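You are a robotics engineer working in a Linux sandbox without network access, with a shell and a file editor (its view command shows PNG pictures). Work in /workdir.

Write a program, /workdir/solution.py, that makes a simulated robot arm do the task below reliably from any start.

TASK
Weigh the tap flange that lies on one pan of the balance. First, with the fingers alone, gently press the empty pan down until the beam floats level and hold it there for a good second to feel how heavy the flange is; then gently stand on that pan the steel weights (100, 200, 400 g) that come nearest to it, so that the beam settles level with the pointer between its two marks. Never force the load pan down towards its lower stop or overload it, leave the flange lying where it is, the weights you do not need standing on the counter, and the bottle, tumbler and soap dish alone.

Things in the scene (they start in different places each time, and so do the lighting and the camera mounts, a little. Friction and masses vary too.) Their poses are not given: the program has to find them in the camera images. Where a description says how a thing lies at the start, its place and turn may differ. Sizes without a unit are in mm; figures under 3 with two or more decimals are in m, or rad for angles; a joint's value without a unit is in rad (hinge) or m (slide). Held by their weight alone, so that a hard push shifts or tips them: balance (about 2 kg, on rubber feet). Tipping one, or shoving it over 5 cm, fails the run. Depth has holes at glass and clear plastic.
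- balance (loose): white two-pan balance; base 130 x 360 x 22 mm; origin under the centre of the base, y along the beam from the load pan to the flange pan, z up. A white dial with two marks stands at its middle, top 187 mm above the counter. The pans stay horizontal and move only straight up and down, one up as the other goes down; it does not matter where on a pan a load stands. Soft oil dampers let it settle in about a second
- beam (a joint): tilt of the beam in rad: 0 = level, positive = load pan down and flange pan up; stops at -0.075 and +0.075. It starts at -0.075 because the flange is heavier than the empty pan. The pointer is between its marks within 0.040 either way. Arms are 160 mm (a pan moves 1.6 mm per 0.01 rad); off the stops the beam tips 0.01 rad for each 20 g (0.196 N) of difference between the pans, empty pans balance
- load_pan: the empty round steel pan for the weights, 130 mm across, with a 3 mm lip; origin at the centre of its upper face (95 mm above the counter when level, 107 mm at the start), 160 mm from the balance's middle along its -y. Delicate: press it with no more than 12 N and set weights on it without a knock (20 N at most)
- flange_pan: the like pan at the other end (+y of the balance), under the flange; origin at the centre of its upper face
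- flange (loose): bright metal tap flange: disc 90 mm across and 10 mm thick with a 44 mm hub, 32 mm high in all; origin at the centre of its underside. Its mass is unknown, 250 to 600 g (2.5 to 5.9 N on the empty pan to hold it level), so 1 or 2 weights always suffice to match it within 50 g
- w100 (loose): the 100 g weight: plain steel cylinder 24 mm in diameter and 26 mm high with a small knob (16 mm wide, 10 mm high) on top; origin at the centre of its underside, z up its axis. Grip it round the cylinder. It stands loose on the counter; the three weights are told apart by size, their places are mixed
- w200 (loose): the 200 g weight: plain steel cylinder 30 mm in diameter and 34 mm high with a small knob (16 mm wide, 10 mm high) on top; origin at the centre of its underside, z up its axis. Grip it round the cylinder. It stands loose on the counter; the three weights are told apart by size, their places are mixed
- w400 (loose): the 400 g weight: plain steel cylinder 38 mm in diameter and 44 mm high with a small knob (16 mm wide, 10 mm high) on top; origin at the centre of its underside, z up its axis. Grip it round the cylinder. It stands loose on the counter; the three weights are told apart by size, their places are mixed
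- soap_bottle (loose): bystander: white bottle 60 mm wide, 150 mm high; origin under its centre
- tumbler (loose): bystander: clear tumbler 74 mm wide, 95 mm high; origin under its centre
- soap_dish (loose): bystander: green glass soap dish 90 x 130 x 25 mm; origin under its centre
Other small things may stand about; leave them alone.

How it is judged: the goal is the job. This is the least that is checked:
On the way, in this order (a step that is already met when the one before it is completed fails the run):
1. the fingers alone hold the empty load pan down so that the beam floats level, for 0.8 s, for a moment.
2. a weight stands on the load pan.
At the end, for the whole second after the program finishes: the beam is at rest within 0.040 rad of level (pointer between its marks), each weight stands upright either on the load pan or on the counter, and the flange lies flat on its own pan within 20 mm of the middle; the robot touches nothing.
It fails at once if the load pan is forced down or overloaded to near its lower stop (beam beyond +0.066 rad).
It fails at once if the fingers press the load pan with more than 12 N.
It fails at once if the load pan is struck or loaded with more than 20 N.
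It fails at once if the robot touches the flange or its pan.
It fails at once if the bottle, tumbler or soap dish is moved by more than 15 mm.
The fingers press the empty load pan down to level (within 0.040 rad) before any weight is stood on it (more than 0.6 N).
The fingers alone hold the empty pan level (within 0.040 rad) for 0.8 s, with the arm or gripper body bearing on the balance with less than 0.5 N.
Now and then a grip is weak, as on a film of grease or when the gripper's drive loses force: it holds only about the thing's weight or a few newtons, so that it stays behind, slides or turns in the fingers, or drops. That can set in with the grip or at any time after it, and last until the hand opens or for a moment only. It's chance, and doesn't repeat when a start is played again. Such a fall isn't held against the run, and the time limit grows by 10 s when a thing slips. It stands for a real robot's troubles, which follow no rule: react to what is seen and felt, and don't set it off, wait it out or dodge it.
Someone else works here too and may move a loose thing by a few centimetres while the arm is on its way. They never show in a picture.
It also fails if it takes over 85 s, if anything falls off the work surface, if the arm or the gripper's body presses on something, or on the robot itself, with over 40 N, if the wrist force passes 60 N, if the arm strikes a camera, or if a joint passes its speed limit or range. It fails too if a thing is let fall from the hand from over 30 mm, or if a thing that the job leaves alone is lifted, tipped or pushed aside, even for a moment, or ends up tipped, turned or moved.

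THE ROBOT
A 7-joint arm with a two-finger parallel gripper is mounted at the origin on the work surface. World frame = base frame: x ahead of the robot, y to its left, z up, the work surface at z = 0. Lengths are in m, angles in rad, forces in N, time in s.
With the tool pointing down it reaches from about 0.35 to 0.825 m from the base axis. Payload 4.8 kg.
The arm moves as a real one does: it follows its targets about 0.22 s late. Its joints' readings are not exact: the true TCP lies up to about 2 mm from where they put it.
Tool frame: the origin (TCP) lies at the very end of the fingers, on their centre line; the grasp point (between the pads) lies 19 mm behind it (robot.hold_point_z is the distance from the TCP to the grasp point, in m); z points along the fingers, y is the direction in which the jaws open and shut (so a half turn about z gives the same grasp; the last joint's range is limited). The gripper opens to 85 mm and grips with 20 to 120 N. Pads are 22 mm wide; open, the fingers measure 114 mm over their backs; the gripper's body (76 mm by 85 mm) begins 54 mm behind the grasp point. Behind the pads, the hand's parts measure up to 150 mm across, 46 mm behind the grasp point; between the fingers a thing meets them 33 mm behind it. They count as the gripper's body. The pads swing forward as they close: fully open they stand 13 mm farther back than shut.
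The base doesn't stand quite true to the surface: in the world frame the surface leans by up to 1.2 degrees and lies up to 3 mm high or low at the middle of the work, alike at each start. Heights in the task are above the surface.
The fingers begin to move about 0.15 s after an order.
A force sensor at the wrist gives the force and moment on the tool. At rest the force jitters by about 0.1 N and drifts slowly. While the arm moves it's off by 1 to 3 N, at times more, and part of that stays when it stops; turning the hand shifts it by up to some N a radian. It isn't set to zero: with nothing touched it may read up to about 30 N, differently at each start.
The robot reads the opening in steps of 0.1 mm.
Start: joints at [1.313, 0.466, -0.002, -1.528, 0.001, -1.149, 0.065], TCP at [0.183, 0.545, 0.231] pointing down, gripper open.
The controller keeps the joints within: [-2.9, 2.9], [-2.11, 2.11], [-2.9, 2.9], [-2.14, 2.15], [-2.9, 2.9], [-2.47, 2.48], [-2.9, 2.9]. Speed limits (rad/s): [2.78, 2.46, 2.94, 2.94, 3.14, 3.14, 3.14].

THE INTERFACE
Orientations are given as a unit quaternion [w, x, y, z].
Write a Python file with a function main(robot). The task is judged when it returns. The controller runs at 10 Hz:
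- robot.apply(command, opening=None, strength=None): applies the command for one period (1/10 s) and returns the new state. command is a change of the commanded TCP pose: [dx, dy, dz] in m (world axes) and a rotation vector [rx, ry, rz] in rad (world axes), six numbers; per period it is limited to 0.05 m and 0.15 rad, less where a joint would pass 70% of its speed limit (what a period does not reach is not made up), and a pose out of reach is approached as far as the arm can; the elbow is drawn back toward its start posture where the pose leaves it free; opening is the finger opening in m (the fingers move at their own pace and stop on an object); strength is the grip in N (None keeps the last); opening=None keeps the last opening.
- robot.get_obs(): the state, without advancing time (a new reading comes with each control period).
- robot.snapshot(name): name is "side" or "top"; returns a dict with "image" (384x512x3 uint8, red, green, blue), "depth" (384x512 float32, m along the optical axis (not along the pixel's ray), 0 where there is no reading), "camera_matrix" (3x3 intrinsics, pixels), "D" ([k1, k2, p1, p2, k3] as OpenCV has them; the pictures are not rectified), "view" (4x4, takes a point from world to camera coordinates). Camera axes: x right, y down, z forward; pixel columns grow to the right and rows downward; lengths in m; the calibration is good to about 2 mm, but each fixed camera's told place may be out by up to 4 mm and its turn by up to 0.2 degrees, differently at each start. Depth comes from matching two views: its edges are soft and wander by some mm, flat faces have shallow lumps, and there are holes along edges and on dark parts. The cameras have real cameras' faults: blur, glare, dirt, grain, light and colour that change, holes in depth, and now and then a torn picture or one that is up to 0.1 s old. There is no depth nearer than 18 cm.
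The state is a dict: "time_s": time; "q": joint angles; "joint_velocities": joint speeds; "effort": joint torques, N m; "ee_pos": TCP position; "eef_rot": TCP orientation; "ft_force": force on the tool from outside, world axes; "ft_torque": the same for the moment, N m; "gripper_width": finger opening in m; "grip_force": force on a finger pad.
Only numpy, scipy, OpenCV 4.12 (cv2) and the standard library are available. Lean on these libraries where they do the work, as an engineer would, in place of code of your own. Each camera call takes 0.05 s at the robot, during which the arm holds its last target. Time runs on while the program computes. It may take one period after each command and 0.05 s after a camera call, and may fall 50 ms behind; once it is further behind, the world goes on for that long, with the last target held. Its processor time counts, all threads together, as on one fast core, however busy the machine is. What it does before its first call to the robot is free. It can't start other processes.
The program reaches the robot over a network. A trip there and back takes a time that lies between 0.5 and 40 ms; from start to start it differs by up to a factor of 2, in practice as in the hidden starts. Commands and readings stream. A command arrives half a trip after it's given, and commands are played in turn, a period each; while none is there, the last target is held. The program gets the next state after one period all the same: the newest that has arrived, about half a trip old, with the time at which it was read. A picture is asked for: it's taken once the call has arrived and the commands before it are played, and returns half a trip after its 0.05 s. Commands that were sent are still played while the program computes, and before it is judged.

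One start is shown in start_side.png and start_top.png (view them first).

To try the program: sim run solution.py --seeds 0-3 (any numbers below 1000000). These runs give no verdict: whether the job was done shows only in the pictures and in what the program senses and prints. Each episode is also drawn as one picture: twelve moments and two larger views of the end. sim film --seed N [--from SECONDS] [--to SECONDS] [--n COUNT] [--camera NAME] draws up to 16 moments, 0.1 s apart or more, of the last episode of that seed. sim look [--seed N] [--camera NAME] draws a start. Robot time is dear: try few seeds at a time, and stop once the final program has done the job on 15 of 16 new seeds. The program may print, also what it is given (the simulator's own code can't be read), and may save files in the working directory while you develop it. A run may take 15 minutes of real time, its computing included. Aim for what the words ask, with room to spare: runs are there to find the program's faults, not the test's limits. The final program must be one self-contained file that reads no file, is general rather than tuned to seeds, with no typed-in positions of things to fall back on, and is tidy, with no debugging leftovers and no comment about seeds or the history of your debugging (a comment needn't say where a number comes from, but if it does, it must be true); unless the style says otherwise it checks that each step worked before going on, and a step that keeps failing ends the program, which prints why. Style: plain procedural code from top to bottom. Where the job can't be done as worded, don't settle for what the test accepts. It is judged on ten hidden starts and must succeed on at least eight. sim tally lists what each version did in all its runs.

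View /workdir/start_side.png

View /workdir/start_top.png

```bash
cd /workdir; ls -la; sim --help; sim run --help; sim look --help; sim film --help; nproc; python3 -c "import matplotlib; print(matplotlib.__version__)"
```

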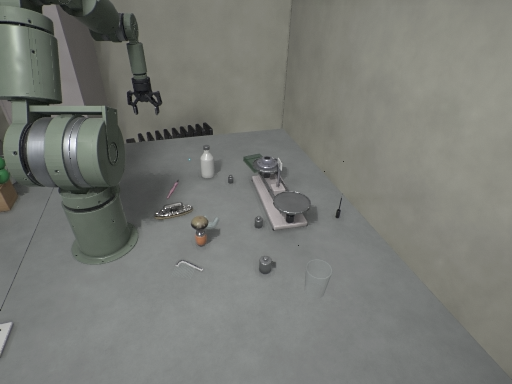

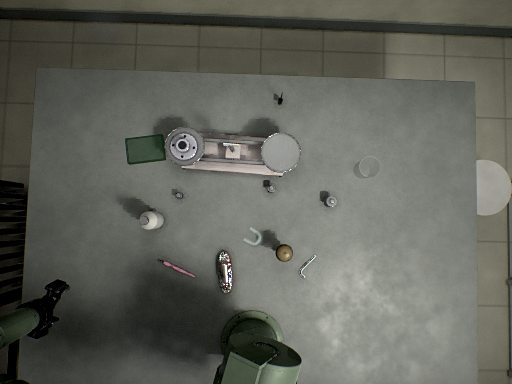

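```text
total 468
drwxr-xr-x  3 agent agent   4096 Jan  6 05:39 .
drwxr-xr-x 23 root  root    4096 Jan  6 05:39 ..
drwxr-xr-x  2 agent agent   4096 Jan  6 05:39 pics
-rw-r--r--  1 agent agent 201387 Jan  1  1970 start_side.png
-rw-r--r--  1 agent agent 259604 Jan  1  1970 start_top.png
usage: sim [-h] {run,look,film,tally} ...

positional arguments:
  {run,look,film,tally}

options:
  -h, --help            show this help message and exit
usage: sim run [-h] [--seeds SEEDS] [--film] program

positional arguments:
  program

options:
  -h, --help     show this help message and exit
  --seeds SEEDS
  --film
usage: sim look [-h] [--seed SEED] [--camera CAMERA]

options:
  -h, --help       show this help message and exit
  --seed SEED
  --camera CAMERA
usage: sim film [-h] [--seed SEED] [--from START] [--to STOP] [--n N]
                [--camera CAMERA]

options:
  -h, --help       show this help message and exit
  --seed SEED
  --from START
  --to STOP
  --n N
  --camera CAMERA
4
Traceback (most recent call last):
  File "<string>", line 1, in <module>
    import matplotlib; print(matplotlib.__version__)
    ^^^^^^^^^^^^^^^^^
ModuleNotFoundError: No module named 'matplotlib'
```

```bash
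cd /workdir; mkdir -p dev data; cat > dev/grab.py <<'E'
import numpy as np, pickle, os, time
def main(robot):
    o=robot.get_obs()
    print(o, robot.hold_point_z, [a for a in dir(robot) if not a.startswith('_')])
    S={'obs':o,'top':[],'side':[]}
    for i in range(5):
        for n in ('top','side'):
            S[n].append(robot.snapshot(n))
    print(robot.get_obs()['time_s'])
    k=len(os.listdir('/workdir/data'))
    pickle.dump(S,open('/workdir/data/s%d_%d.pkl'%(int(time.time()*1000),os.getpid()),'wb'))
    for n in ('top','side'):
        s=S[n][0]; print(n,s['camera_matrix'],s['D'],s['view'],s.keys())
E
time sim run dev/grab.py --seeds 0-1; ls data pics; sim tally
```

```text
seed 0: ran (2.2 s)
  peaks (forces smoothed over 0.04 s; joint_speed as a share of its limit): {'wrist_N': 0.03, 'joint_speed': 0.0}
  printed:
    {'time_s': 0.0, 'q': array([ 1.31338238e+00,  4.66218638e-01, -1.52438356e-03, -1.52818782e+00,
            8.59842093e-04, -1.14871326e+00,  6.46093778e-02]), 'joint_velocities': array([-0.00367272, -0.00156393, -0.00312023, -0.0001989 ,  0.00171208,
            0.0054701 ,  0.00048356]), 'effort': array([ 8.03225248e-01, -7.37028391e+01, -4.15180455e+00,  2.72736529e+01,
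           -1.18950386e+00, -8.80061082e-04,  4.43492982e-02]), 'ee_pos': array([0.18273868, 0.54467604, 0.23059594]), 'eef_rot': array([ 4.46640630e-04,  8.11811603e-01,  5.83918947e-01, -6.20877996e-04]), 'ft_force': array([  8.73423615,  17.00948312, -28.50506278]), 'ft_torque': array([ 0.4302006 , -0.52709912, -0.18392647]), 'grip_force': 0.0, 'gripper_width': 0.085386} 0.0187 ['Unreachable', 'apply', 'get_obs', 'hold_point_z', 'snapshot']
    0.8833
    top [[369.616        0.         258.42266667]
     [  0.         369.728      193.20133333]
     [  0.           0.           1.        ]] [ 5.900e-03 -4.444e-02 -1.500e-04 -7.000e-05  3.001e-02] [[-0.00599202 -0.99994516  0.00858919 -0.00577014]
     [-0.99658824  0.0052644  -0.08236599  0.53170749]
     [ 0.08231626 -0.00905342 -0.99656514  1.2702245 ]
     [ 0.          0.          0.          1.        ]] dict_keys(['image', 'depth', 'camera_matrix', 'D', 'view'])
    side [[314.832   0.    253.036]
     [  0.    314.448 193.508]
     [  0.      0.      1.   ]] [-0.05248  0.06424  0.00052  0.00041 -0.0226 ] [[ 0.96302832 -0.26855267  0.02135202 -0.51384308]
     [-0.13586501 -0.55259071 -0.8223042   0.14201268]
     [ 0.23263092  0.78900124 -0.56864742  1.07382036]
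     [ 0.          0.          0.          1.        ]] dict_keys(['image', 'depth', 'camera_matrix', 'D', 'view'])
seed 1: ran (2.2 s)
  peaks (forces smoothed over 0.04 s; joint_speed as a share of its limit): {'wrist_N': 0.03, 'joint_speed': 0.0}
  printed:
    {'time_s': 0.0, 'q': array([ 1.31338857e+00,  4.66224316e-01, -1.53302344e-03, -1.52819399e+00,
            8.61592185e-04, -1.14869687e+00,  6.45971324e-02]), 'joint_velocities': array([-0.00313397, -0.0001957 ,  0.00390882,  0.00298832,  0.00217454,
            0.00267356,  0.00153907]), 'effort': array([ 8.09678021e-01, -7.36548244e+01, -4.12872210e+00,  2.73308091e+01,
           -1.14673292e+00,  1.75609707e-02,  4.35975162e-02]), 'ee_pos': array([0.18273969, 0.54467692, 0.2305909 ]), 'eef_rot': array([ 4.46080042e-04,  8.11808686e-01,  5.83923006e-01, -6.18393842e-04]), 'ft_force': array([  2.59440443, -16.05715313,  -7.34613988]), 'ft_torque': array([-0.1816019 ,  0.0508885 , -0.18575608]), 'grip_force': 0.0, 'gripper_width': 0.085386} 0.0187 ['Unreachable', 'apply', 'get_obs', 'hold_point_z', 'snapshot']
    0.8833
    top [[369.616        0.         258.42266667]
     [  0.         369.728      193.20133333]
     [  0.           0.           1.        ]] [ 5.900e-03 -4.444e-02 -1.500e-04 -7.000e-05  3.001e-02] [[-0.02023259 -0.9997824   0.00507825  0.01442599]
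     [-0.99562117  0.01968421 -0.09138394  0.52969838]
     [ 0.09126409 -0.00690495 -0.99580279  1.2891957 ]
     [ 0.          0.          0.          1.        ]] dict_keys(['image', 'depth', 'camera_matrix', 'D', 'view'])
    side [[314.832   0.    253.036]
     [  0.    314.448 193.508]
     [  0.      0.      1.   ]] [-0.05248  0.06424  0.00052  0.00041 -0.0226 ] [[ 0.95783736 -0.28715341 -0.00951405 -0.50159132]
     [-0.17366574 -0.55226923 -0.81537654  0.16662493]
     [ 0.22888384  0.78265038 -0.57885281  1.07343241]
     [ 0.          0.          0.          1.        ]] dict_keys(['image', 'depth', 'camera_matrix', 'D', 'view'])
2 run
data:
s1799213998478_880.pkl
s1799213998641_881.pkl

pics:
version 1, dev/grab.py: 2 runs, on seeds 0-1; peak wrist force 0 N, highest fall 0 mm, largest shift of a thing to be left alone 0 mm
The program as it stands hasn't run.

real	0m7.384s
user	0m0.022s
sys	0m0.009s
```

```bash
cd /workdir; cat > dev/show.py <<'E'
import numpy as np, pickle, cv2, glob, sys
def cloud(s,depth=None):
    d=s['depth'] if depth is None else depth
    u,v=np.meshgrid(np.arange(512.),np.arange(384.))
    n=cv2.undistortPoints(np.stack([u,v],-1).reshape(-1,1,2),s['camera_matrix'],np.array(s['D'])).reshape(384,512,2)
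    p=np.dstack([n*d[...,None],d]); T=np.linalg.inv(s['view'])
    return p@T[:3,:3].T+T[:3,3]
def load(i): return pickle.load(open(sorted(glob.glob('/workdir/data/s*.pkl'))[i],'rb'))
if __name__=='__main__':
    S=load(int(sys.argv[1]))
    out=[]
    for n,(r0,r1,c0,c1) in (('top',(90,270,100,400)),('side',(130,310,130,430))):
        im=np.median([s['image'] for s in S[n]],0).astype(np.uint8)[...,::-1]
        D=np.array([s['depth'] for s in S[n]]);D[D==0]=np.nan
        d=np.nan_to_num(np.nanmedian(D,0))
        z=cloud(S[n][0],d)[...,2]
        c=cv2.applyColorMap(np.clip((z+0.02)/0.14*255,0,255).astype(np.uint8),cv2.COLORMAP_TURBO);c[d==0]=0
        out.append(np.hstack([cv2.resize(x[r0:r1,c0:c1],None,fx=3,fy=3,interpolation=m) for x,m in ((im,cv2.INTER_CUBIC),(c,cv2.INTER_NEAREST))]))
    cv2.imwrite('/workdir/dev/v%s.png'%sys.argv[1],np.vstack(out))
E
python3 dev/show.py 0 2>/dev/null; python3 dev/show.py 1 2>/dev/null
```

View /workdir/dev/v0.png

View /workdir/dev/v1.png

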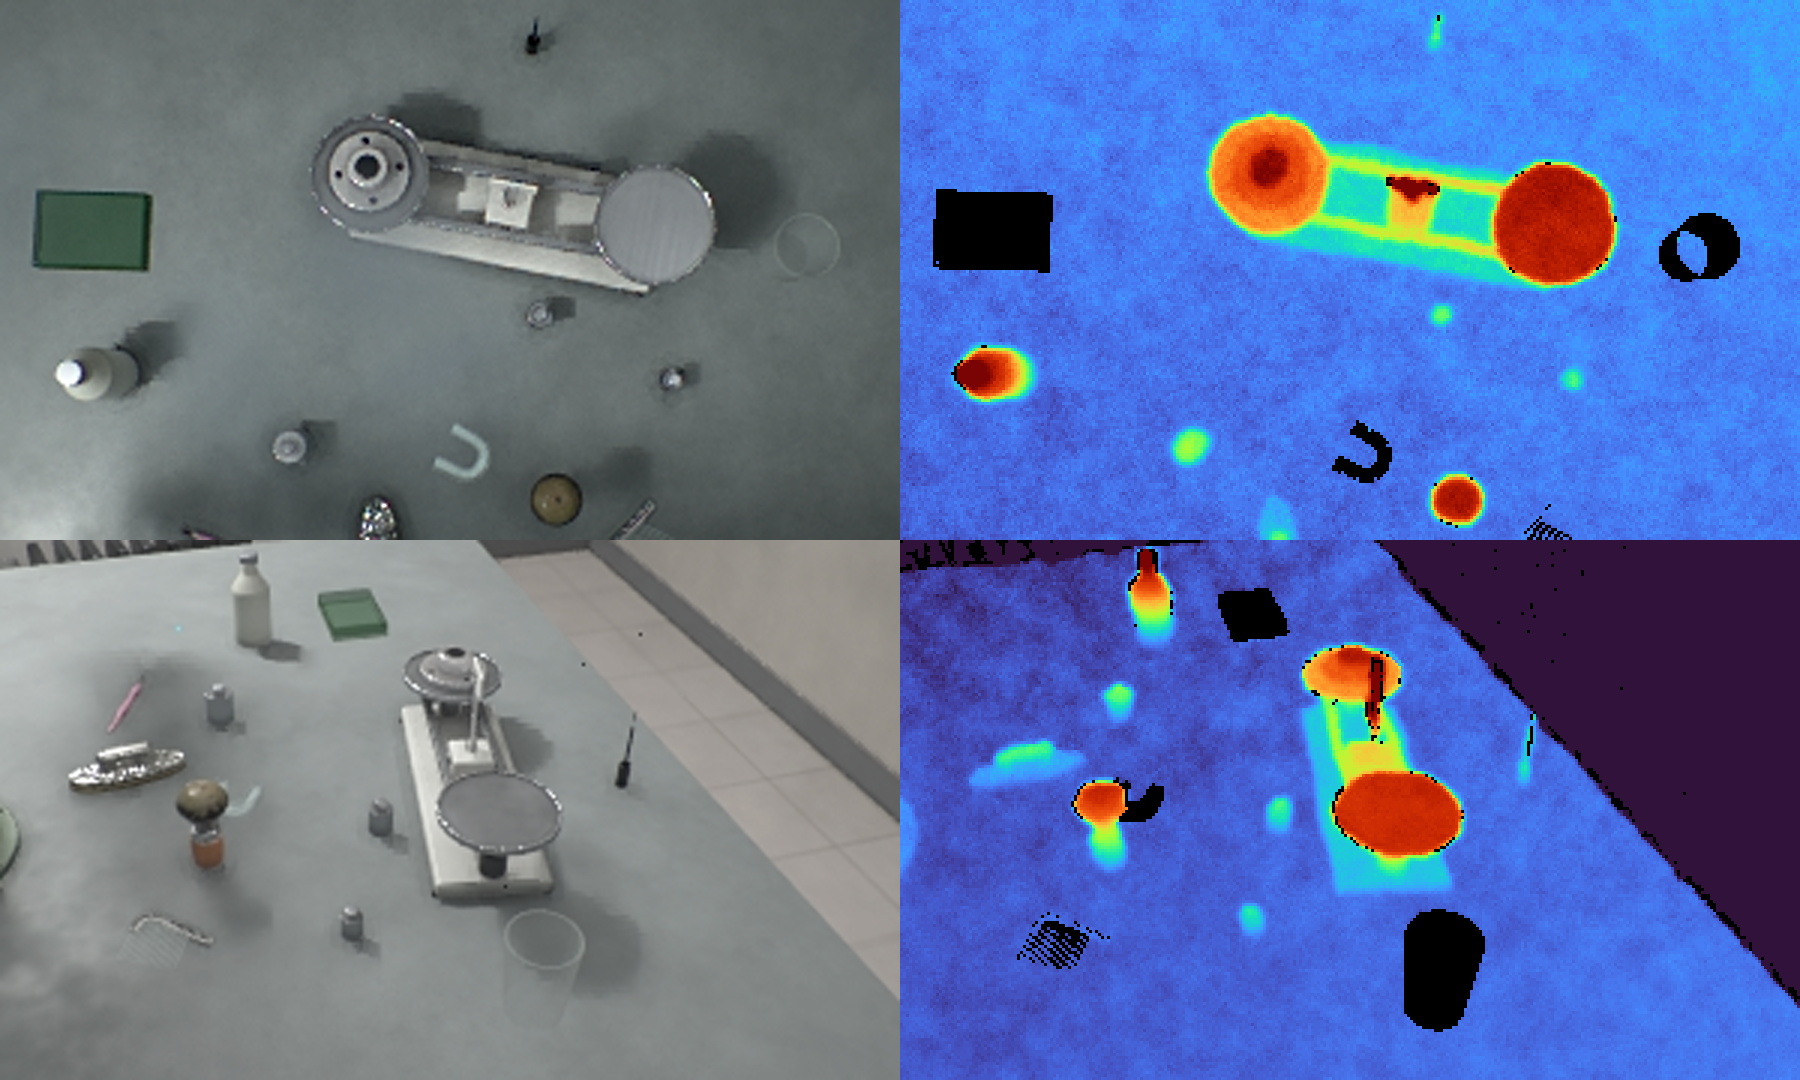

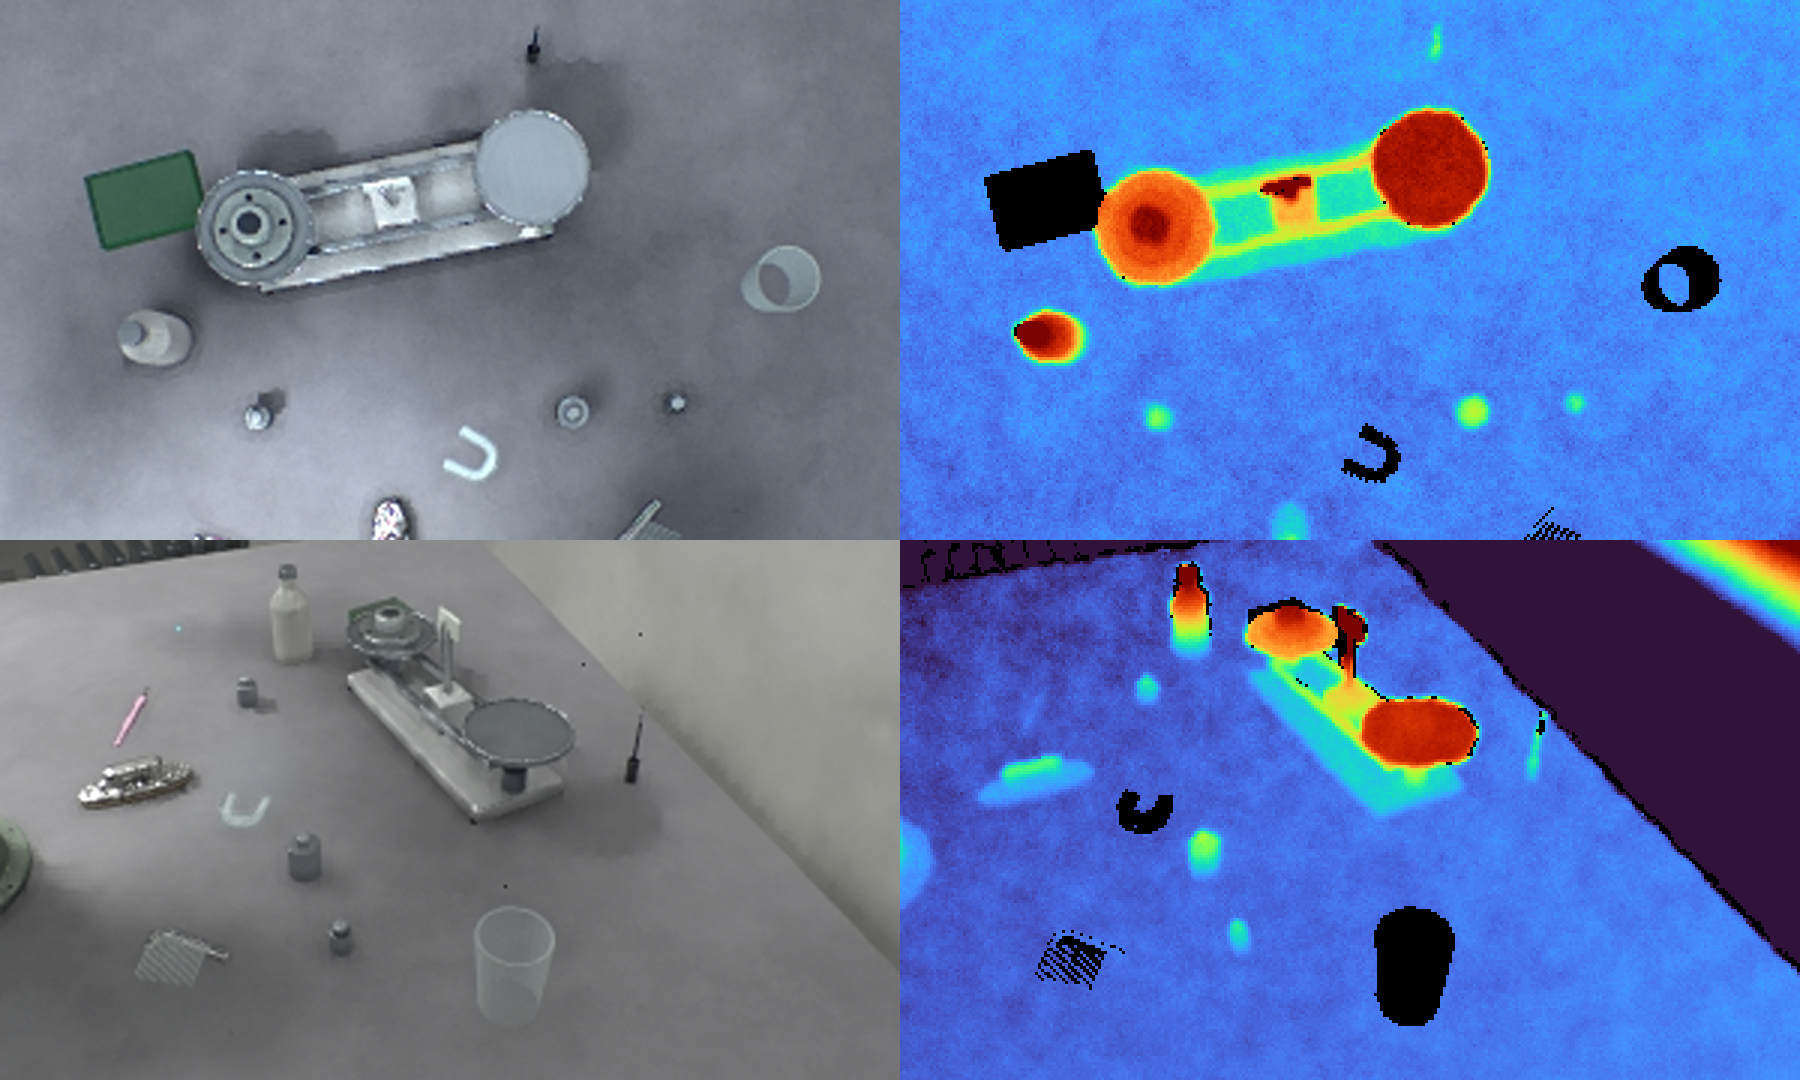

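```bash
cd /workdir; sed -i '/print/d; /for n in (.top.,.side.):$/{x;s/^/x/;/xx/{x;d};x}' dev/grab.py; cat dev/grab.py; for s in 2 3 4 5 6 7 8 9 10 11; do sim run dev/grab.py --seeds $s | head -1; done; cat > dev/mont.py <<'E'
import sys; sys.path.insert(0,'/workdir/dev')
from show import *
T=[]
for i in range(12):
    S=load(i); T.append(cv2.resize(S['top'][0]['image'][60:330,60:460,::-1],None,fx=1.2,fy=1.2))
cv2.imwrite('/workdir/dev/m.png',np.vstack([np.hstack(T[i:i+4]) for i in (0,4,8)]))
T=[]
for i in range(12):
    S=load(i); T.append(cv2.resize(S['side'][0]['image'][110:330,110:430,::-1],None,fx=1.5,fy=1.5))
cv2.imwrite('/workdir/dev/m2.png',np.vstack([np.hstack(T[i:i+4]) for i in (0,4,8)]))
E
python3 dev/mont.py
```

View /workdir/dev/m.png

View /workdir/dev/m2.png

```text
import numpy as np, pickle, os, time
def main(robot):
    o=robot.get_obs()
    S={'obs':o,'top':[],'side':[]}
    for i in range(5):
        for n in ('top','side'):
            S[n].append(robot.snapshot(n))
    k=len(os.listdir('/workdir/data'))
    pickle.dump(S,open('/workdir/data/s%d_%d.pkl'%(int(time.time()*1000),os.getpid()),'wb'))
seed 2: ran (2.15 s)
seed 3: ran (2.2 s)
seed 4: ran (2.13 s)
seed 5: ran (2.2 s)
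seed 6: ran (2.2 s)
seed 7: ran (2.18 s)
seed 8: ran (2.07 s)
seed 9: ran (2.12 s)
seed 10: ran (2.13 s)
seed 11: ran (2.18 s)
```

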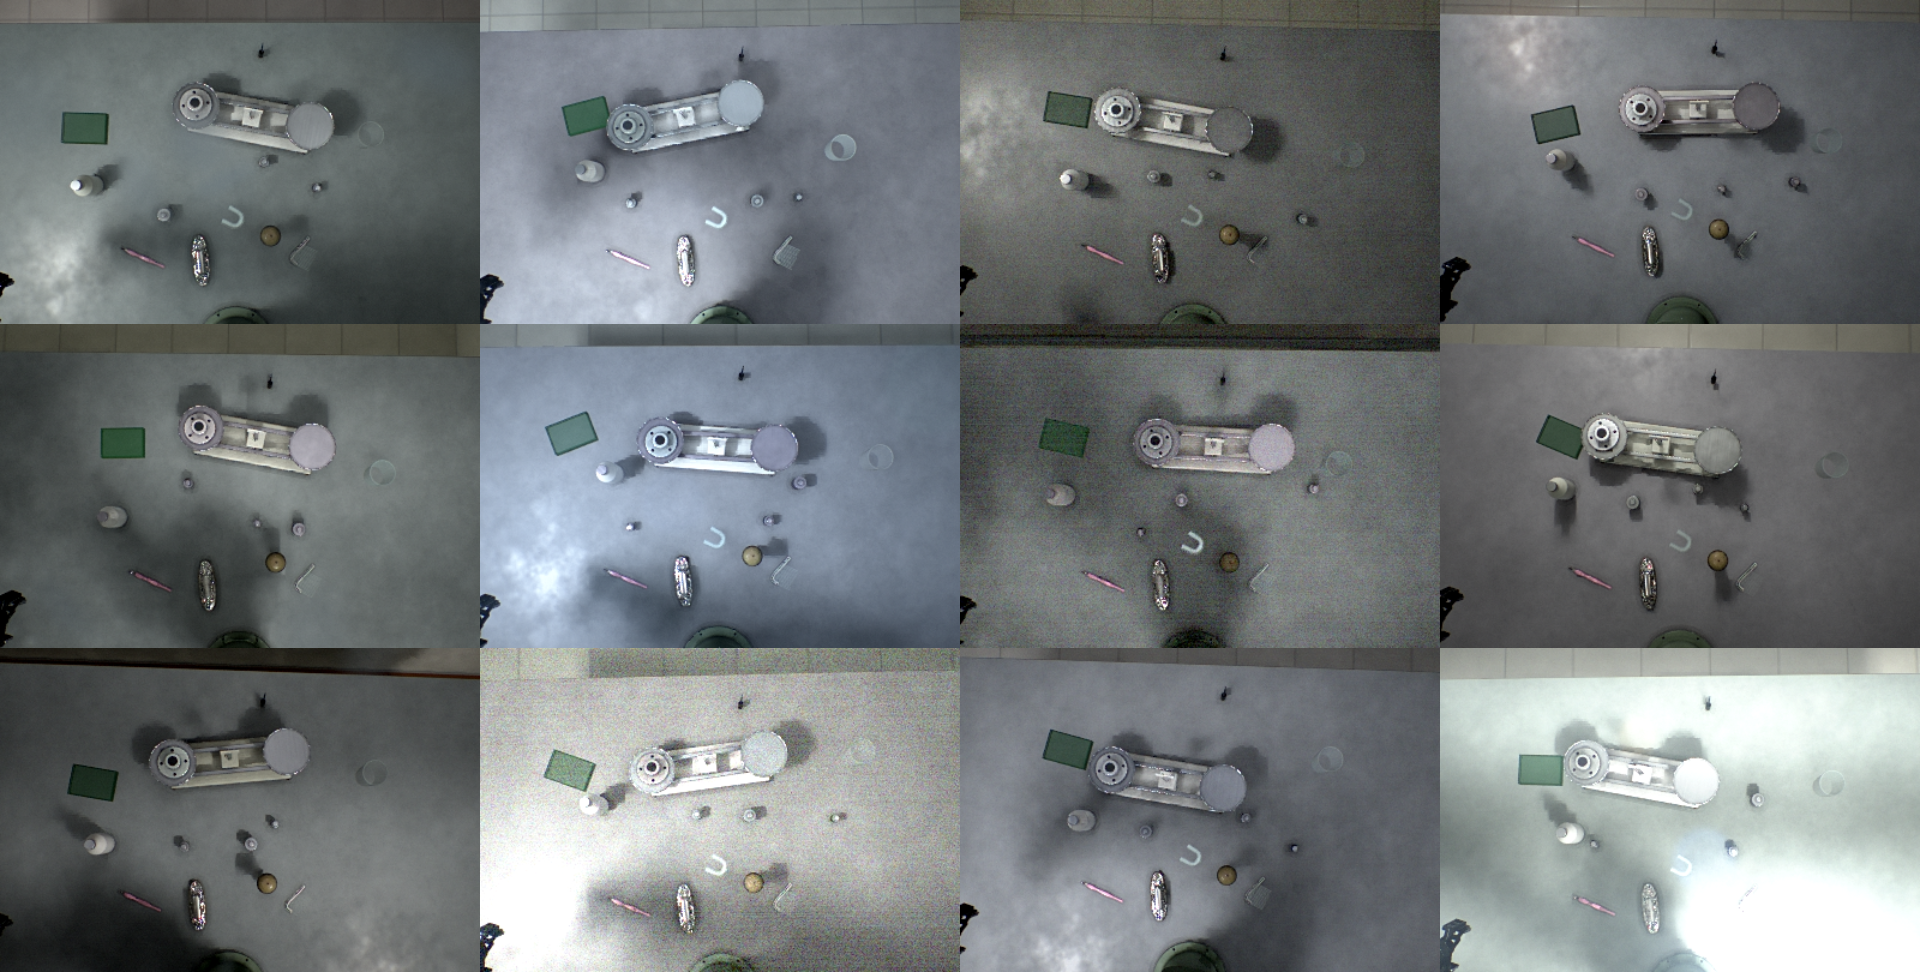

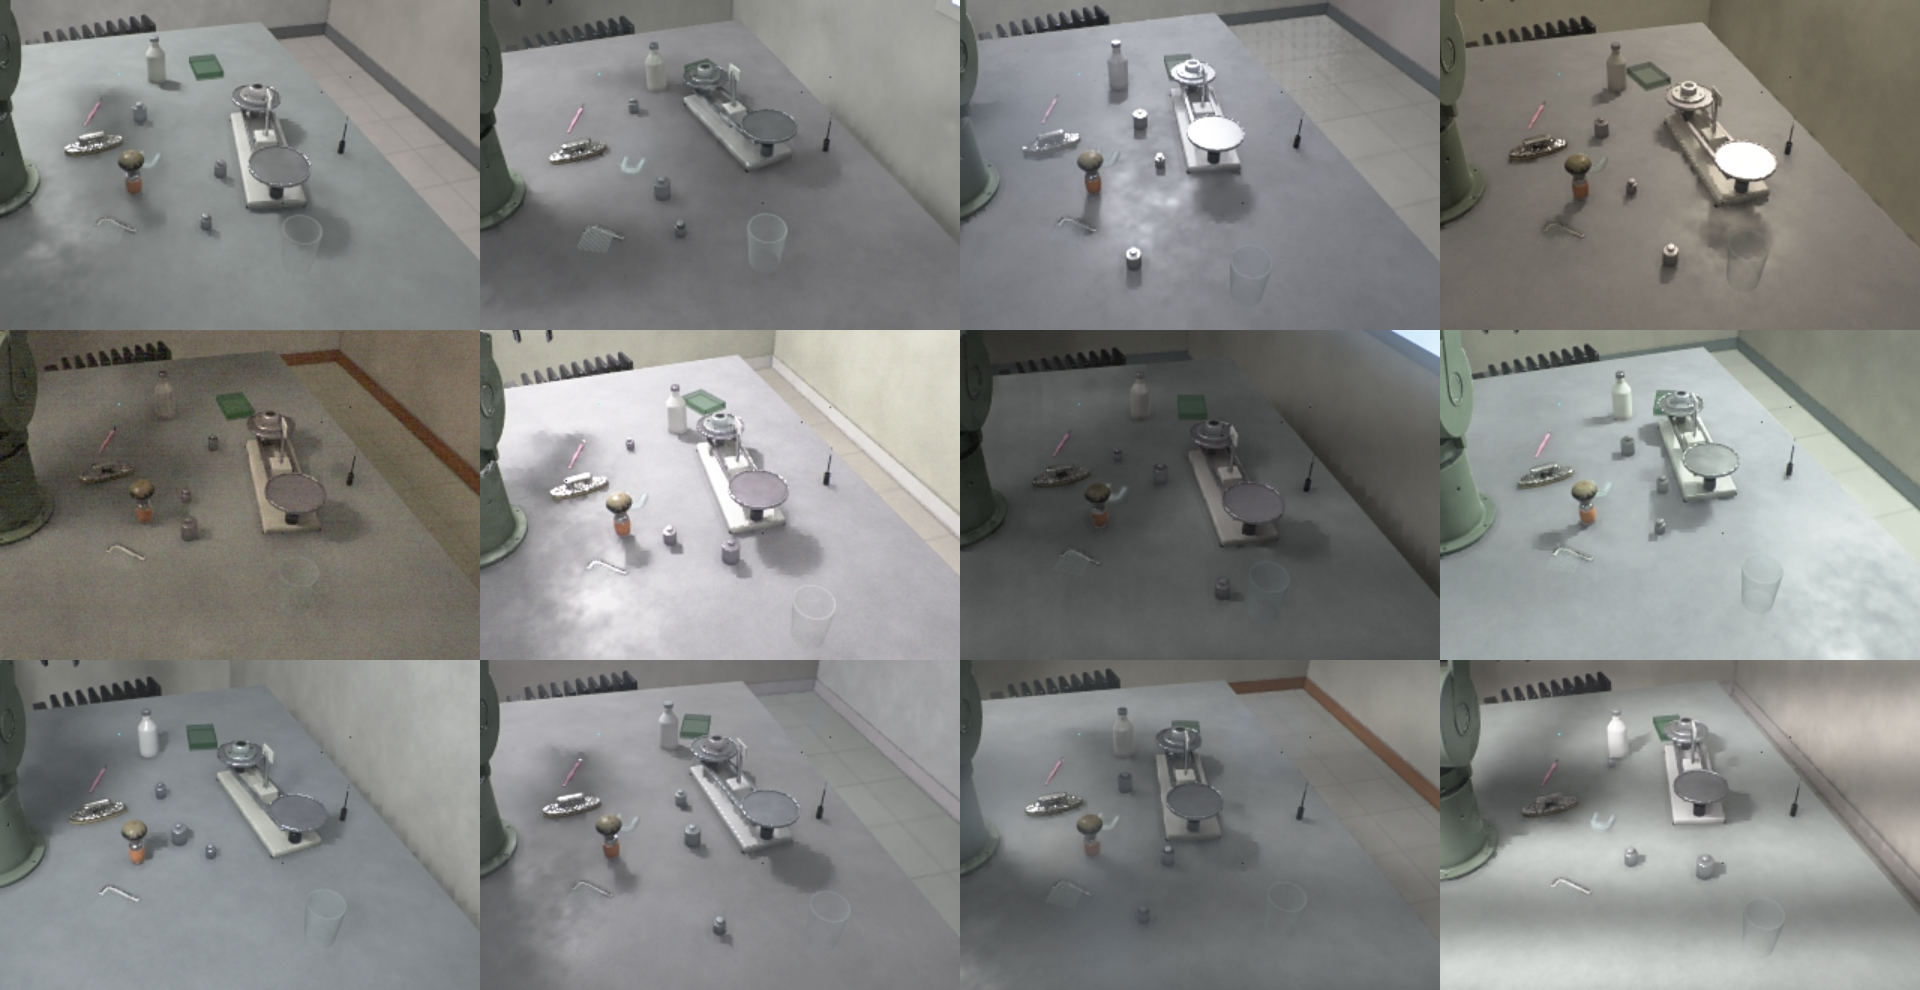

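```bash
cd /workdir; cat > dev/stat.py <<'E'
import sys; sys.path.insert(0,'/workdir/dev')
import warnings; warnings.simplefilter('ignore')
from show import *
from scipy import ndimage as ni
np.set_printoptions(precision=1,suppress=True,linewidth=200)
for i in range(12):
    S=load(i); print('seed',i)
    for n in ('top','side'):
        D=np.array([s['depth'] for s in S[n]]);D[D==0]=np.nan
        P=cloud(S[n][0],np.nanmedian(D,0)); x,y,z=P.transpose(2,0,1)
        m=(x>.25)&(x<.85)&(abs(y)<.45)&(abs(z)<.025)
        A=np.dstack([x-.5,y,np.ones_like(x)])
        for t in (.01,.006,.005,.005):
            c=np.linalg.lstsq(A[m],z[m],rcond=None)[0]; h=z-A@c; m=(x>.25)&(x<.85)&(abs(y)<.45)&(abs(h)<t)
        line=f' {n} plane {c*1e3} sd {h[m].std()*1e3:.1f}'
        R=(x>.25)&(x<.85)&(abs(y)<.5)
        L,k=ni.label(ni.binary_opening(R&(h>.097)&(h<.118),iterations=3)); a=np.bincount(L.ravel())[1:]; pm=L==a.argmax()+1
        pc=np.median(P[pm],0); pc[:2]=P[pm][:,:2].mean(0)
        pin=pm&(np.hypot(x-pc[0],y-pc[1])<.045)
        line+=f' pan {pc[:2]*1e3} h {h[pin].mean()*1e3:.1f} frames '+str(np.array([np.nanmean((cloud(S[n][0],d)[...,2]-A@c)[pin]) for d in D])*1e3)
        print(line)
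        L,k=ni.label(R&(h>.012))
        for j in range(1,k+1):
            b=L==j
            if 12<b.sum()<350:
                hh=h[b]; t=b&(h>hh.max()*.5)
                print('     blob',P[t][:,:2].mean(0)*1e3,b.sum(),t.sum(),'hmax %.1f vol %.2f'%(hh.max()*1e3,hh.sum()),'ext',np.sqrt(np.linalg.eigvalsh(np.cov(P[t][:,:2].T)))*4e3)
E
python3 dev/stat.py
```

```text
seed 0
 top plane [10.  -5.3  1. ] sd 2.1 pan [ 618.  -202.5] h 107.3 frames [106.7 106.5 107.6 107.8 108. ]
     blob [526.1 -83.2] 49 35 hmax 40.4 vol 1.31 ext [21.4 25.6]
     blob [ 450.8 -234. ] 46 30 hmax 36.8 vol 1.08 ext [20.4 22.9]
     blob [377.  203.8] 142 101 hmax 53.1 vol 4.91 ext [35.2 42.7]
     blob [320.4 -93.4] 290 223 hmax 116.9 vol 24.33 ext [52.3 57.3]
     blob [265.3 103.5] 175 71 hmax 46.2 vol 4.24 ext [30.4 35. ]
 side plane [ 7.3 -5.2 -5.1] sd 1.7 pan [ 614.3 -204. ] h 108.1 frames [108.3 107.9 107.7 108.2 108.3]
     blob [452.1 414.2] 306 141 hmax 154.0 vol 22.02 ext [50.5 73.4]
     blob [371.6 203.2] 99 60 hmax 52.9 vol 3.10 ext [34.5 55.8]
     blob [262.2 104.6] 120 42 hmax 45.1 vol 2.77 ext [21.8 42.7]
     blob [845.5 -76. ] 16 13 hmax 30.6 vol 0.34 ext [ 8.6 22.6]
     blob [521.5 -81.3] 85 55 hmax 41.7 vol 2.19 ext [26.3 45.4]
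     blob [ 447.3 -234.7] 63 46 hmax 35.4 vol 1.44 ext [22.2 30. ]
seed 1
 top plane [10.2 -2.7  3.5] sd 2.1 pan [681.  -57.8] h 106.9 frames [106.7 106.3 107.  107.  107.5]
     blob [842.1 -73.3] 23 15 hmax 35.3 vol 0.51 ext [12.9 19.7]
     blob [ 408.6 -105.5] 111 80 hmax 52.4 vol 3.82 ext [34.1 36.5]
     blob [ 416.6 -226.7] 36 24 hmax 35.4 vol 0.82 ext [17.5 21.2]
     blob [409.2 260.8] 74 54 hmax 43.1 vol 2.07 ext [28.8 29.7]
     blob [261.1 110.3] 163 58 hmax 46.2 vol 3.84 ext [26.2 33. ]
 side plane [ 9.8 -6.2 -3.1] sd 1.6 pan [685.4 -70.3] h 107.4 frames [108.2 107.1 108.1 106.6 106.6]
     blob [504.9 358.6] 312 149 hmax 149.7 vol 22.79 ext [46.8 74.6]
     blob [416.  256.1] 54 37 hmax 38.4 vol 1.28 ext [27.8 55.2]
     blob [263.  100.7] 137 44 hmax 44.1 vol 2.98 ext [28.  41.2]
     blob [844.7 -79.6] 17 15 hmax 31.8 vol 0.38 ext [ 8.2 27.2]
     blob [ 412.  -117.2] 147 91 hmax 55.0 vol 4.84 ext [34.8 49.1]
     blob [ 418.1 -238.9] 52 39 hmax 33.7 vol 1.20 ext [18.7 27.2]
seed 2
 top plane [14.1 -6.7 -1.6] sd 2.1 pan [616.9 -92.1] h 106.8 frames [107.3 106.8 106.6 106.5 106.8]
     blob [481.5 121.9] 117 84 hmax 54.4 vol 4.06 ext [33.3 39.8]
     blob [491.3 -51.4] 41 26 hmax 37.1 vol 0.94 ext [19.9 21.6]
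     blob [ 367.6 -318.3] 75 53 hmax 43.3 vol 2.11 ext [27.9 30.8]
     blob [321.3 -95.4] 288 217 hmax 118.6 vol 23.88 ext [54.5 56. ]
     blob [263.7 102.7] 199 66 hmax 47.7 vol 4.67 ext [27.3 37. ]
 side plane [14.8 -5.3  0.1] sd 1.7 pan [611.7 -87.9] h 106.1 frames [105.6 105.6 106.9 105.9 106.5]
     blob [463.5 342.5] 349 171 hmax 148.3 vol 25.31 ext [53.1 86. ]
     blob [481.6 122.4] 98 67 hmax 48.2 vol 3.00 ext [38.4 55.6]
     blob [264.6 104.1] 133 50 hmax 46.7 vol 3.16 ext [31.9 50.4]
     blob [845.1 -72.1] 14 13 hmax 29.0 vol 0.30 ext [ 9.6 21.3]
     blob [489.5 -48.2] 43 32 hmax 33.6 vol 0.94 ext [21.1 36.4]
     blob [ 363.3 -320.1] 133 89 hmax 45.7 vol 3.73 ext [28.1 34.1]
seed 3
 top plane [11.1 -8.7 -1.6] sd 2.1 pan [ 662.3 -192.7] h 107.9 frames [107.4 108.2 108.5 107.4 108.2]
     blob [844.2 -80.5] 18 14 hmax 34.7 vol 0.39 ext [13.1 14.1]
     blob [ 453.3 -323.7] 76 54 hmax 44.9 vol 2.18 ext [27.5 30.1]
     blob [ 430.4 -111.5] 34 26 hmax 34.2 vol 0.78 ext [19.3 23. ]
     blob [408.5 123.3] 124 85 hmax 56.4 vol 4.45 ext [34.7 39.1]
     blob [317.5 -97.3] 310 233 hmax 117.6 vol 26.11 ext [57.3 58. ]
     blob [262.6  96.6] 189 62 hmax 50.3 vol 4.51 ext [29.5 30.9]
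 side plane [12.2 -9.7 -3.2] sd 1.6 pan [ 659.7 -192.9] h 107.1 frames [106.8 107.  105.6 107.5 106.8]
     blob [500.1 355. ] 328 164 hmax 147.8 vol 23.83 ext [52.2 91. ]
     blob [408.3 124.7] 109 69 hmax 50.6 vol 3.39 ext [36.1 62.2]
     blob [262.3 100.4] 126 45 hmax 44.2 vol 2.85 ext [24.8 54.9]
     blob [842.3 -78. ] 22 15 hmax 35.5 vol 0.51 ext [10.8 20.3]
     blob [ 430.8 -108.6] 49 38 hmax 33.8 vol 1.08 ext [23.  35.7]
     blob [ 454.7 -326.5] 114 73 hmax 45.4 vol 3.09 ext [25.3 34.8]
seed 4
 top plane [ 9.7 -6.6 -2.3] sd 2.2 pan [ 636.6 -193.7] h 107.0 frames [106.4 107.9 107.5 106.1 107. ]
     blob [841.  -79.9] 24 18 hmax 32.6 vol 0.53 ext [16.1 17.9]
     blob [537.2 159.7] 63 42 hmax 44.9 vol 1.77 ext [25.2 27. ]
     blob [422.6 -43.2] 39 29 hmax 39.0 vol 1.01 ext [19.7 24.2]
     blob [ 405.3 -164.8] 109 74 hmax 55.2 vol 3.85 ext [30.1 39.2]
     blob [313.5 -94.6] 287 217 hmax 116.5 vol 23.94 ext [52.9 57.9]
     blob [261.5 100.6] 169 52 hmax 48.8 vol 4.03 ext [27.9 29.7]
 side plane [ 9.9 -4.7 -0.3] sd 1.7 pan [ 635.8 -196.2] h 106.9 frames [107.2 107.  106.8 107.3 106.5]
     blob [427.6 369. ] 305 144 hmax 146.2 vol 21.31 ext [48.2 85.8]
     blob [537.4 160.6] 54 41 hmax 40.8 vol 1.41 ext [28.6 58. ]
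     blob [260.  99.] 110 36 hmax 45.2 vol 2.46 ext [21.5 30.7]
     blob [841.4 -76.4] 23 17 hmax 32.7 vol 0.54 ext [13.5 23.9]
     blob [422.8 -43.4] 42 30 hmax 32.7 vol 0.88 ext [19.  43.5]
     blob [ 404.8 -172.2] 166 113 hmax 53.5 vol 5.57 ext [39.3 50.2]
seed 5
 top plane [11.3 -5.9 -0.4] sd 2.1 pan [ 612.4 -158.5] h 106.5 frames [105.6 107.1 106.5 106.7 107.1]
     blob [844.6 -77.7] 20 15 hmax 34.6 vol 0.45 ext [12.1 17.4]
     blob [ 518.  -240.4] 125 90 hmax 52.1 vol 4.33 ext [34.6 40.7]
     blob [ 410.5 -150.4] 66 42 hmax 46.6 vol 1.80 ext [22.2 30.5]
     blob [398.6 250.1] 38 29 hmax 35.1 vol 0.86 ext [19.8 23.7]
     blob [316.  -94.2] 310 231 hmax 117.6 vol 25.74 ext [56.1 57.1]
     blob [262.4 101.8] 182 54 hmax 48.7 vol 4.30 ext [27.3 29.8]
 side plane [11.7 -4.7 -0.1] sd 1.6 pan [ 614.  -159.1] h 107.1 frames [106.9 107.1 106.9 107.  107.6]
     blob [552.4 300.4] 339 154 hmax 144.3 vol 23.34 ext [50.6 87.2]
     blob [399.8 260.2] 27 22 hmax 29.9 vol 0.54 ext [19.  54.2]
     blob [261.9 104.1] 107 39 hmax 40.8 vol 2.26 ext [24.4 49.8]
     blob [845.3 -73.6] 13 10 hmax 30.4 vol 0.28 ext [ 7.6 23.5]
     blob [ 411.8 -151.9] 93 66 hmax 41.5 vol 2.43 ext [29.7 39.8]
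     blob [ 518.6 -244.4] 171 114 hmax 52.7 vol 5.57 ext [36.  50.9]
seed 6
 top plane [ 11.2 -10.    0.5] sd 2.1 pan [ 632.4 -210.1] h 107.9 frames [108.1 108.2 107.3 107.7 108. ]
     blob [843.7 -79.3] 17 14 hmax 31.0 vol 0.36 ext [14.4 15.8]
     blob [ 527.3 -349.5] 81 60 hmax 43.6 vol 2.27 ext [27.9 31.9]
     blob [487.3  37.8] 100 76 hmax 52.5 vol 3.56 ext [32.8 36.4]
     blob [395.8 156.5] 35 28 hmax 33.3 vol 0.82 ext [17.  26.5]
     blob [316.5 -98.5] 299 226 hmax 116.1 vol 24.97 ext [54.3 57.8]
     blob [260.7  98.1] 178 54 hmax 51.2 vol 4.29 ext [26.  29.3]
 side plane [14.2 -7.3 -0.7] sd 1.7 pan [ 633.7 -209.1] h 107.2 frames [107.8 106.8 107.  107.2 107.4]
     blob [498.7 382.1] 315 139 hmax 149.0 vol 21.58 ext [51.7 66.8]
     blob [395.4 167.5] 45 30 hmax 32.9 vol 0.95 ext [21.9 56.1]
     blob [262.2 105.2] 130 47 hmax 44.4 vol 2.98 ext [28.3 51.7]
     blob [491.   40.8] 102 77 hmax 47.1 vol 3.20 ext [37.4 63.7]
     blob [846.5 -78.4] 14 9 hmax 30.7 vol 0.28 ext [ 6.1 16.8]
     blob [ 526.5 -347.1] 108 81 hmax 41.9 vol 2.97 ext [27.5 35.6]
seed 7
 top plane [13.2 -7.1  0.3] sd 2.1 pan [615.3 -89. ] h 107.5 frames [107.5 108.6 107.7 107.  106.8]
     blob [843.9 -78.5] 19 14 hmax 34.5 vol 0.43 ext [12.7 15.6]
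     blob [512.4 -40.5] 60 37 hmax 44.6 vol 1.66 ext [21.8 26.6]
     blob [471.1 145.1] 120 85 hmax 52.2 vol 4.05 ext [35. 38.]
     blob [ 462.8 -177.4] 35 25 hmax 34.7 vol 0.80 ext [18.  23.6]
     blob [316.  -96.2] 304 226 hmax 117.5 vol 25.61 ext [52.  58.9]
     blob [261.2  97.7] 172 54 hmax 47.4 vol 4.05 ext [26.6 29.2]
 side plane [12.  -6.9  3.6] sd 1.7 pan [613.9 -91.8] h 108.1 frames [108.6 108.  108.3 108.4 107.4]
     blob [498.8 346.1] 337 161 hmax 148.2 vol 24.25 ext [ 49.6 121. ]
     blob [466.5 142.6] 102 72 hmax 46.6 vol 3.09 ext [40.3 62.3]
     blob [261.9  94.7] 113 47 hmax 45.5 vol 2.70 ext [27.2 53.1]
     blob [841.5 -75.2] 21 17 hmax 32.1 vol 0.45 ext [13.2 33.1]
     blob [509.5 -43.4] 76 46 hmax 41.7 vol 1.90 ext [25.5 39.2]
     blob [ 312.5 -106.6] 348 215 hmax 114.0 vol 25.25 ext [52.9 64.4]
     blob [ 461.8 -179.3] 51 38 hmax 33.1 vol 1.12 ext [18.6 41.1]
seed 8
 top plane [10.3 -6.   0.9] sd 2.1 pan [ 683.4 -144.2] h 108.0 frames [107.5 108.9 107.6 108.2 107.8]
     blob [844.2 -79.9] 19 14 hmax 37.7 vol 0.48 ext [12.7 16.5]
     blob [ 484.4 -120.2] 30 22 hmax 38.4 vol 0.71 ext [18.1 19.9]
     blob [422.7 -53.8] 123 88 hmax 55.2 vol 4.33 ext [32.8 41.7]
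     blob [414.5 140.4] 59 39 hmax 43.0 vol 1.61 ext [22.7 27.2]
     blob [316.6 -95.5] 308 227 hmax 115.4 vol 25.21 ext [53.8 57.9]
     blob [264.1 101.4] 189 66 hmax 44.5 vol 4.35 ext [30.2 33.4]
 side plane [ 8.6 -8.3 -0.2] sd 1.7 pan [ 679.6 -148. ] h 106.0 frames [105.6 105.7 106.4 105.7 106.7]
     blob [410.1 363. ] 334 151 hmax 150.4 vol 23.50 ext [47.2 72.3]
     blob [408.8 137. ] 68 43 hmax 42.4 vol 1.72 ext [27.4 51.7]
     blob [262.3  93.5] 127 45 hmax 44.1 vol 2.89 ext [28.6 48.2]
     blob [842.8 -82.9] 24 20 hmax 33.7 vol 0.56 ext [13.2 33.7]
     blob [421.9 -62.4] 134 86 hmax 52.6 vol 4.30 ext [35.4 53.1]
     blob [ 481.4 -127.9] 42 32 hmax 33.6 vol 0.93 ext [20.4 32.8]
seed 9
 top plane [11.3 -6.8  3.8] sd 2.1 pan [ 677.7 -131.1] h 108.3 frames [108.4 108.3 107.8 108.  108.7]
     blob [521.1  62.5] 64 46 hmax 41.7 vol 1.77 ext [26.1 29.1]
     blob [510.  -90.2] 110 76 hmax 55.5 vol 3.85 ext [33.9 36.1]
     blob [ 498.2 -347.7] 44 29 hmax 38.6 vol 1.07 ext [19.8 23.3]
     blob [322.3 -92.9] 312 228 hmax 116.9 vol 25.54 ext [55.1 57.5]
     blob [265.9 101. ] 179 69 hmax 47.3 vol 4.28 ext [28. 37.]
 side plane [ 8.6 -3.1 -1.8] sd 1.7 pan [ 672.3 -131.6] h 107.3 frames [107.5 106.6 107.4 107.4 107.8]
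     blob [512.7  61. ] 71 45 hmax 40.6 vol 1.79 ext [27.6 47.5]
     blob [262.1 106.7] 121 38 hmax 42.9 vol 2.64 ext [34.3 48. ]
     blob [842.  -71.7] 26 17 hmax 35.7 vol 0.59 ext [13.1 26.5]
     blob [502.9 -94.4] 133 92 hmax 52.6 vol 4.34 ext [37.1 55. ]
     blob [ 489.3 -348. ] 81 57 hmax 35.7 vol 1.85 ext [22.8 28.5]
seed 10
 top plane [10.5 -4.2 -0.3] sd 2.1 pan [560.5 -77.4] h 106.3 frames [106.6 105.8 105.5 107.  106.8]
     blob [845.4 -82.9] 15 10 hmax 34.5 vol 0.33 ext [ 8.4 14.7]
     blob [ 481.1 -153.5] 65 42 hmax 47.0 vol 1.89 ext [24.9 27.7]
     blob [431.8 138.8] 101 74 hmax 51.6 vol 3.57 ext [33.5 35.6]
     blob [ 393.5 -298.1] 40 26 hmax 39.1 vol 0.97 ext [20.  22.3]
     blob [316.9 -94.5] 297 225 hmax 116.6 vol 24.13 ext [57.  57.7]
     blob [265.3 101.6] 176 62 hmax 46.9 vol 4.31 ext [29.1 34.2]
 side plane [ 8.7 -3.4  1.4] sd 1.7 pan [558.2 -74.6] h 106.2 frames [106.8 106.7 105.7 105.7 106. ]
     blob [429.6 142.7] 119 68 hmax 51.6 vol 3.55 ext [38.3 52.7]
     blob [261.8 104.6] 107 39 hmax 45.2 vol 2.47 ext [26.2 36.7]
     blob [846.2 -70.3] 24 15 hmax 38.7 vol 0.57 ext [ 9.8 25.2]
     blob [ 479.7 -151.2] 88 58 hmax 43.7 vol 2.31 ext [27.3 35.4]
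     blob [ 394.  -296.8] 66 49 hmax 35.5 vol 1.50 ext [22.7 27.4]
seed 11
 top plane [ 8.8 -7.4  0.8] sd 2.1 pan [595.7 -36.5] h 106.6 frames [107.2 107.1 107.3 106.  106. ]
     blob [842.  -78.5] 21 18 hmax 28.9 vol 0.41 ext [14.  21.4]
     blob [ 552.2 -217.8] 116 82 hmax 55.1 vol 4.12 ext [32.6 39.7]
     blob [426.  265.6] 36 29 hmax 32.2 vol 0.80 ext [18.6 26.4]
     blob [ 402.9 -147.9] 53 37 hmax 42.7 vol 1.49 ext [21.9 27.7]
     blob [259.4 101.2] 169 50 hmax 48.1 vol 4.01 ext [23.3 32. ]
 side plane [10.2 -5.1  7.4] sd 1.7 pan [598.2 -42.1] h 108.4 frames [108.8 108.  108.9 107.9 107.9]
     blob [262.5  92.5] 110 38 hmax 42.4 vol 2.34 ext [26.5 46.8]
     blob [841.3 -81.6] 29 21 hmax 36.2 vol 0.71 ext [14.5 30.7]
     blob [ 405.3 -152.1] 89 65 hmax 42.1 vol 2.45 ext [29.5 36.4]
     blob [ 555.4 -227.4] 176 113 hmax 54.6 vol 5.82 ext [38.4 46.7]
```

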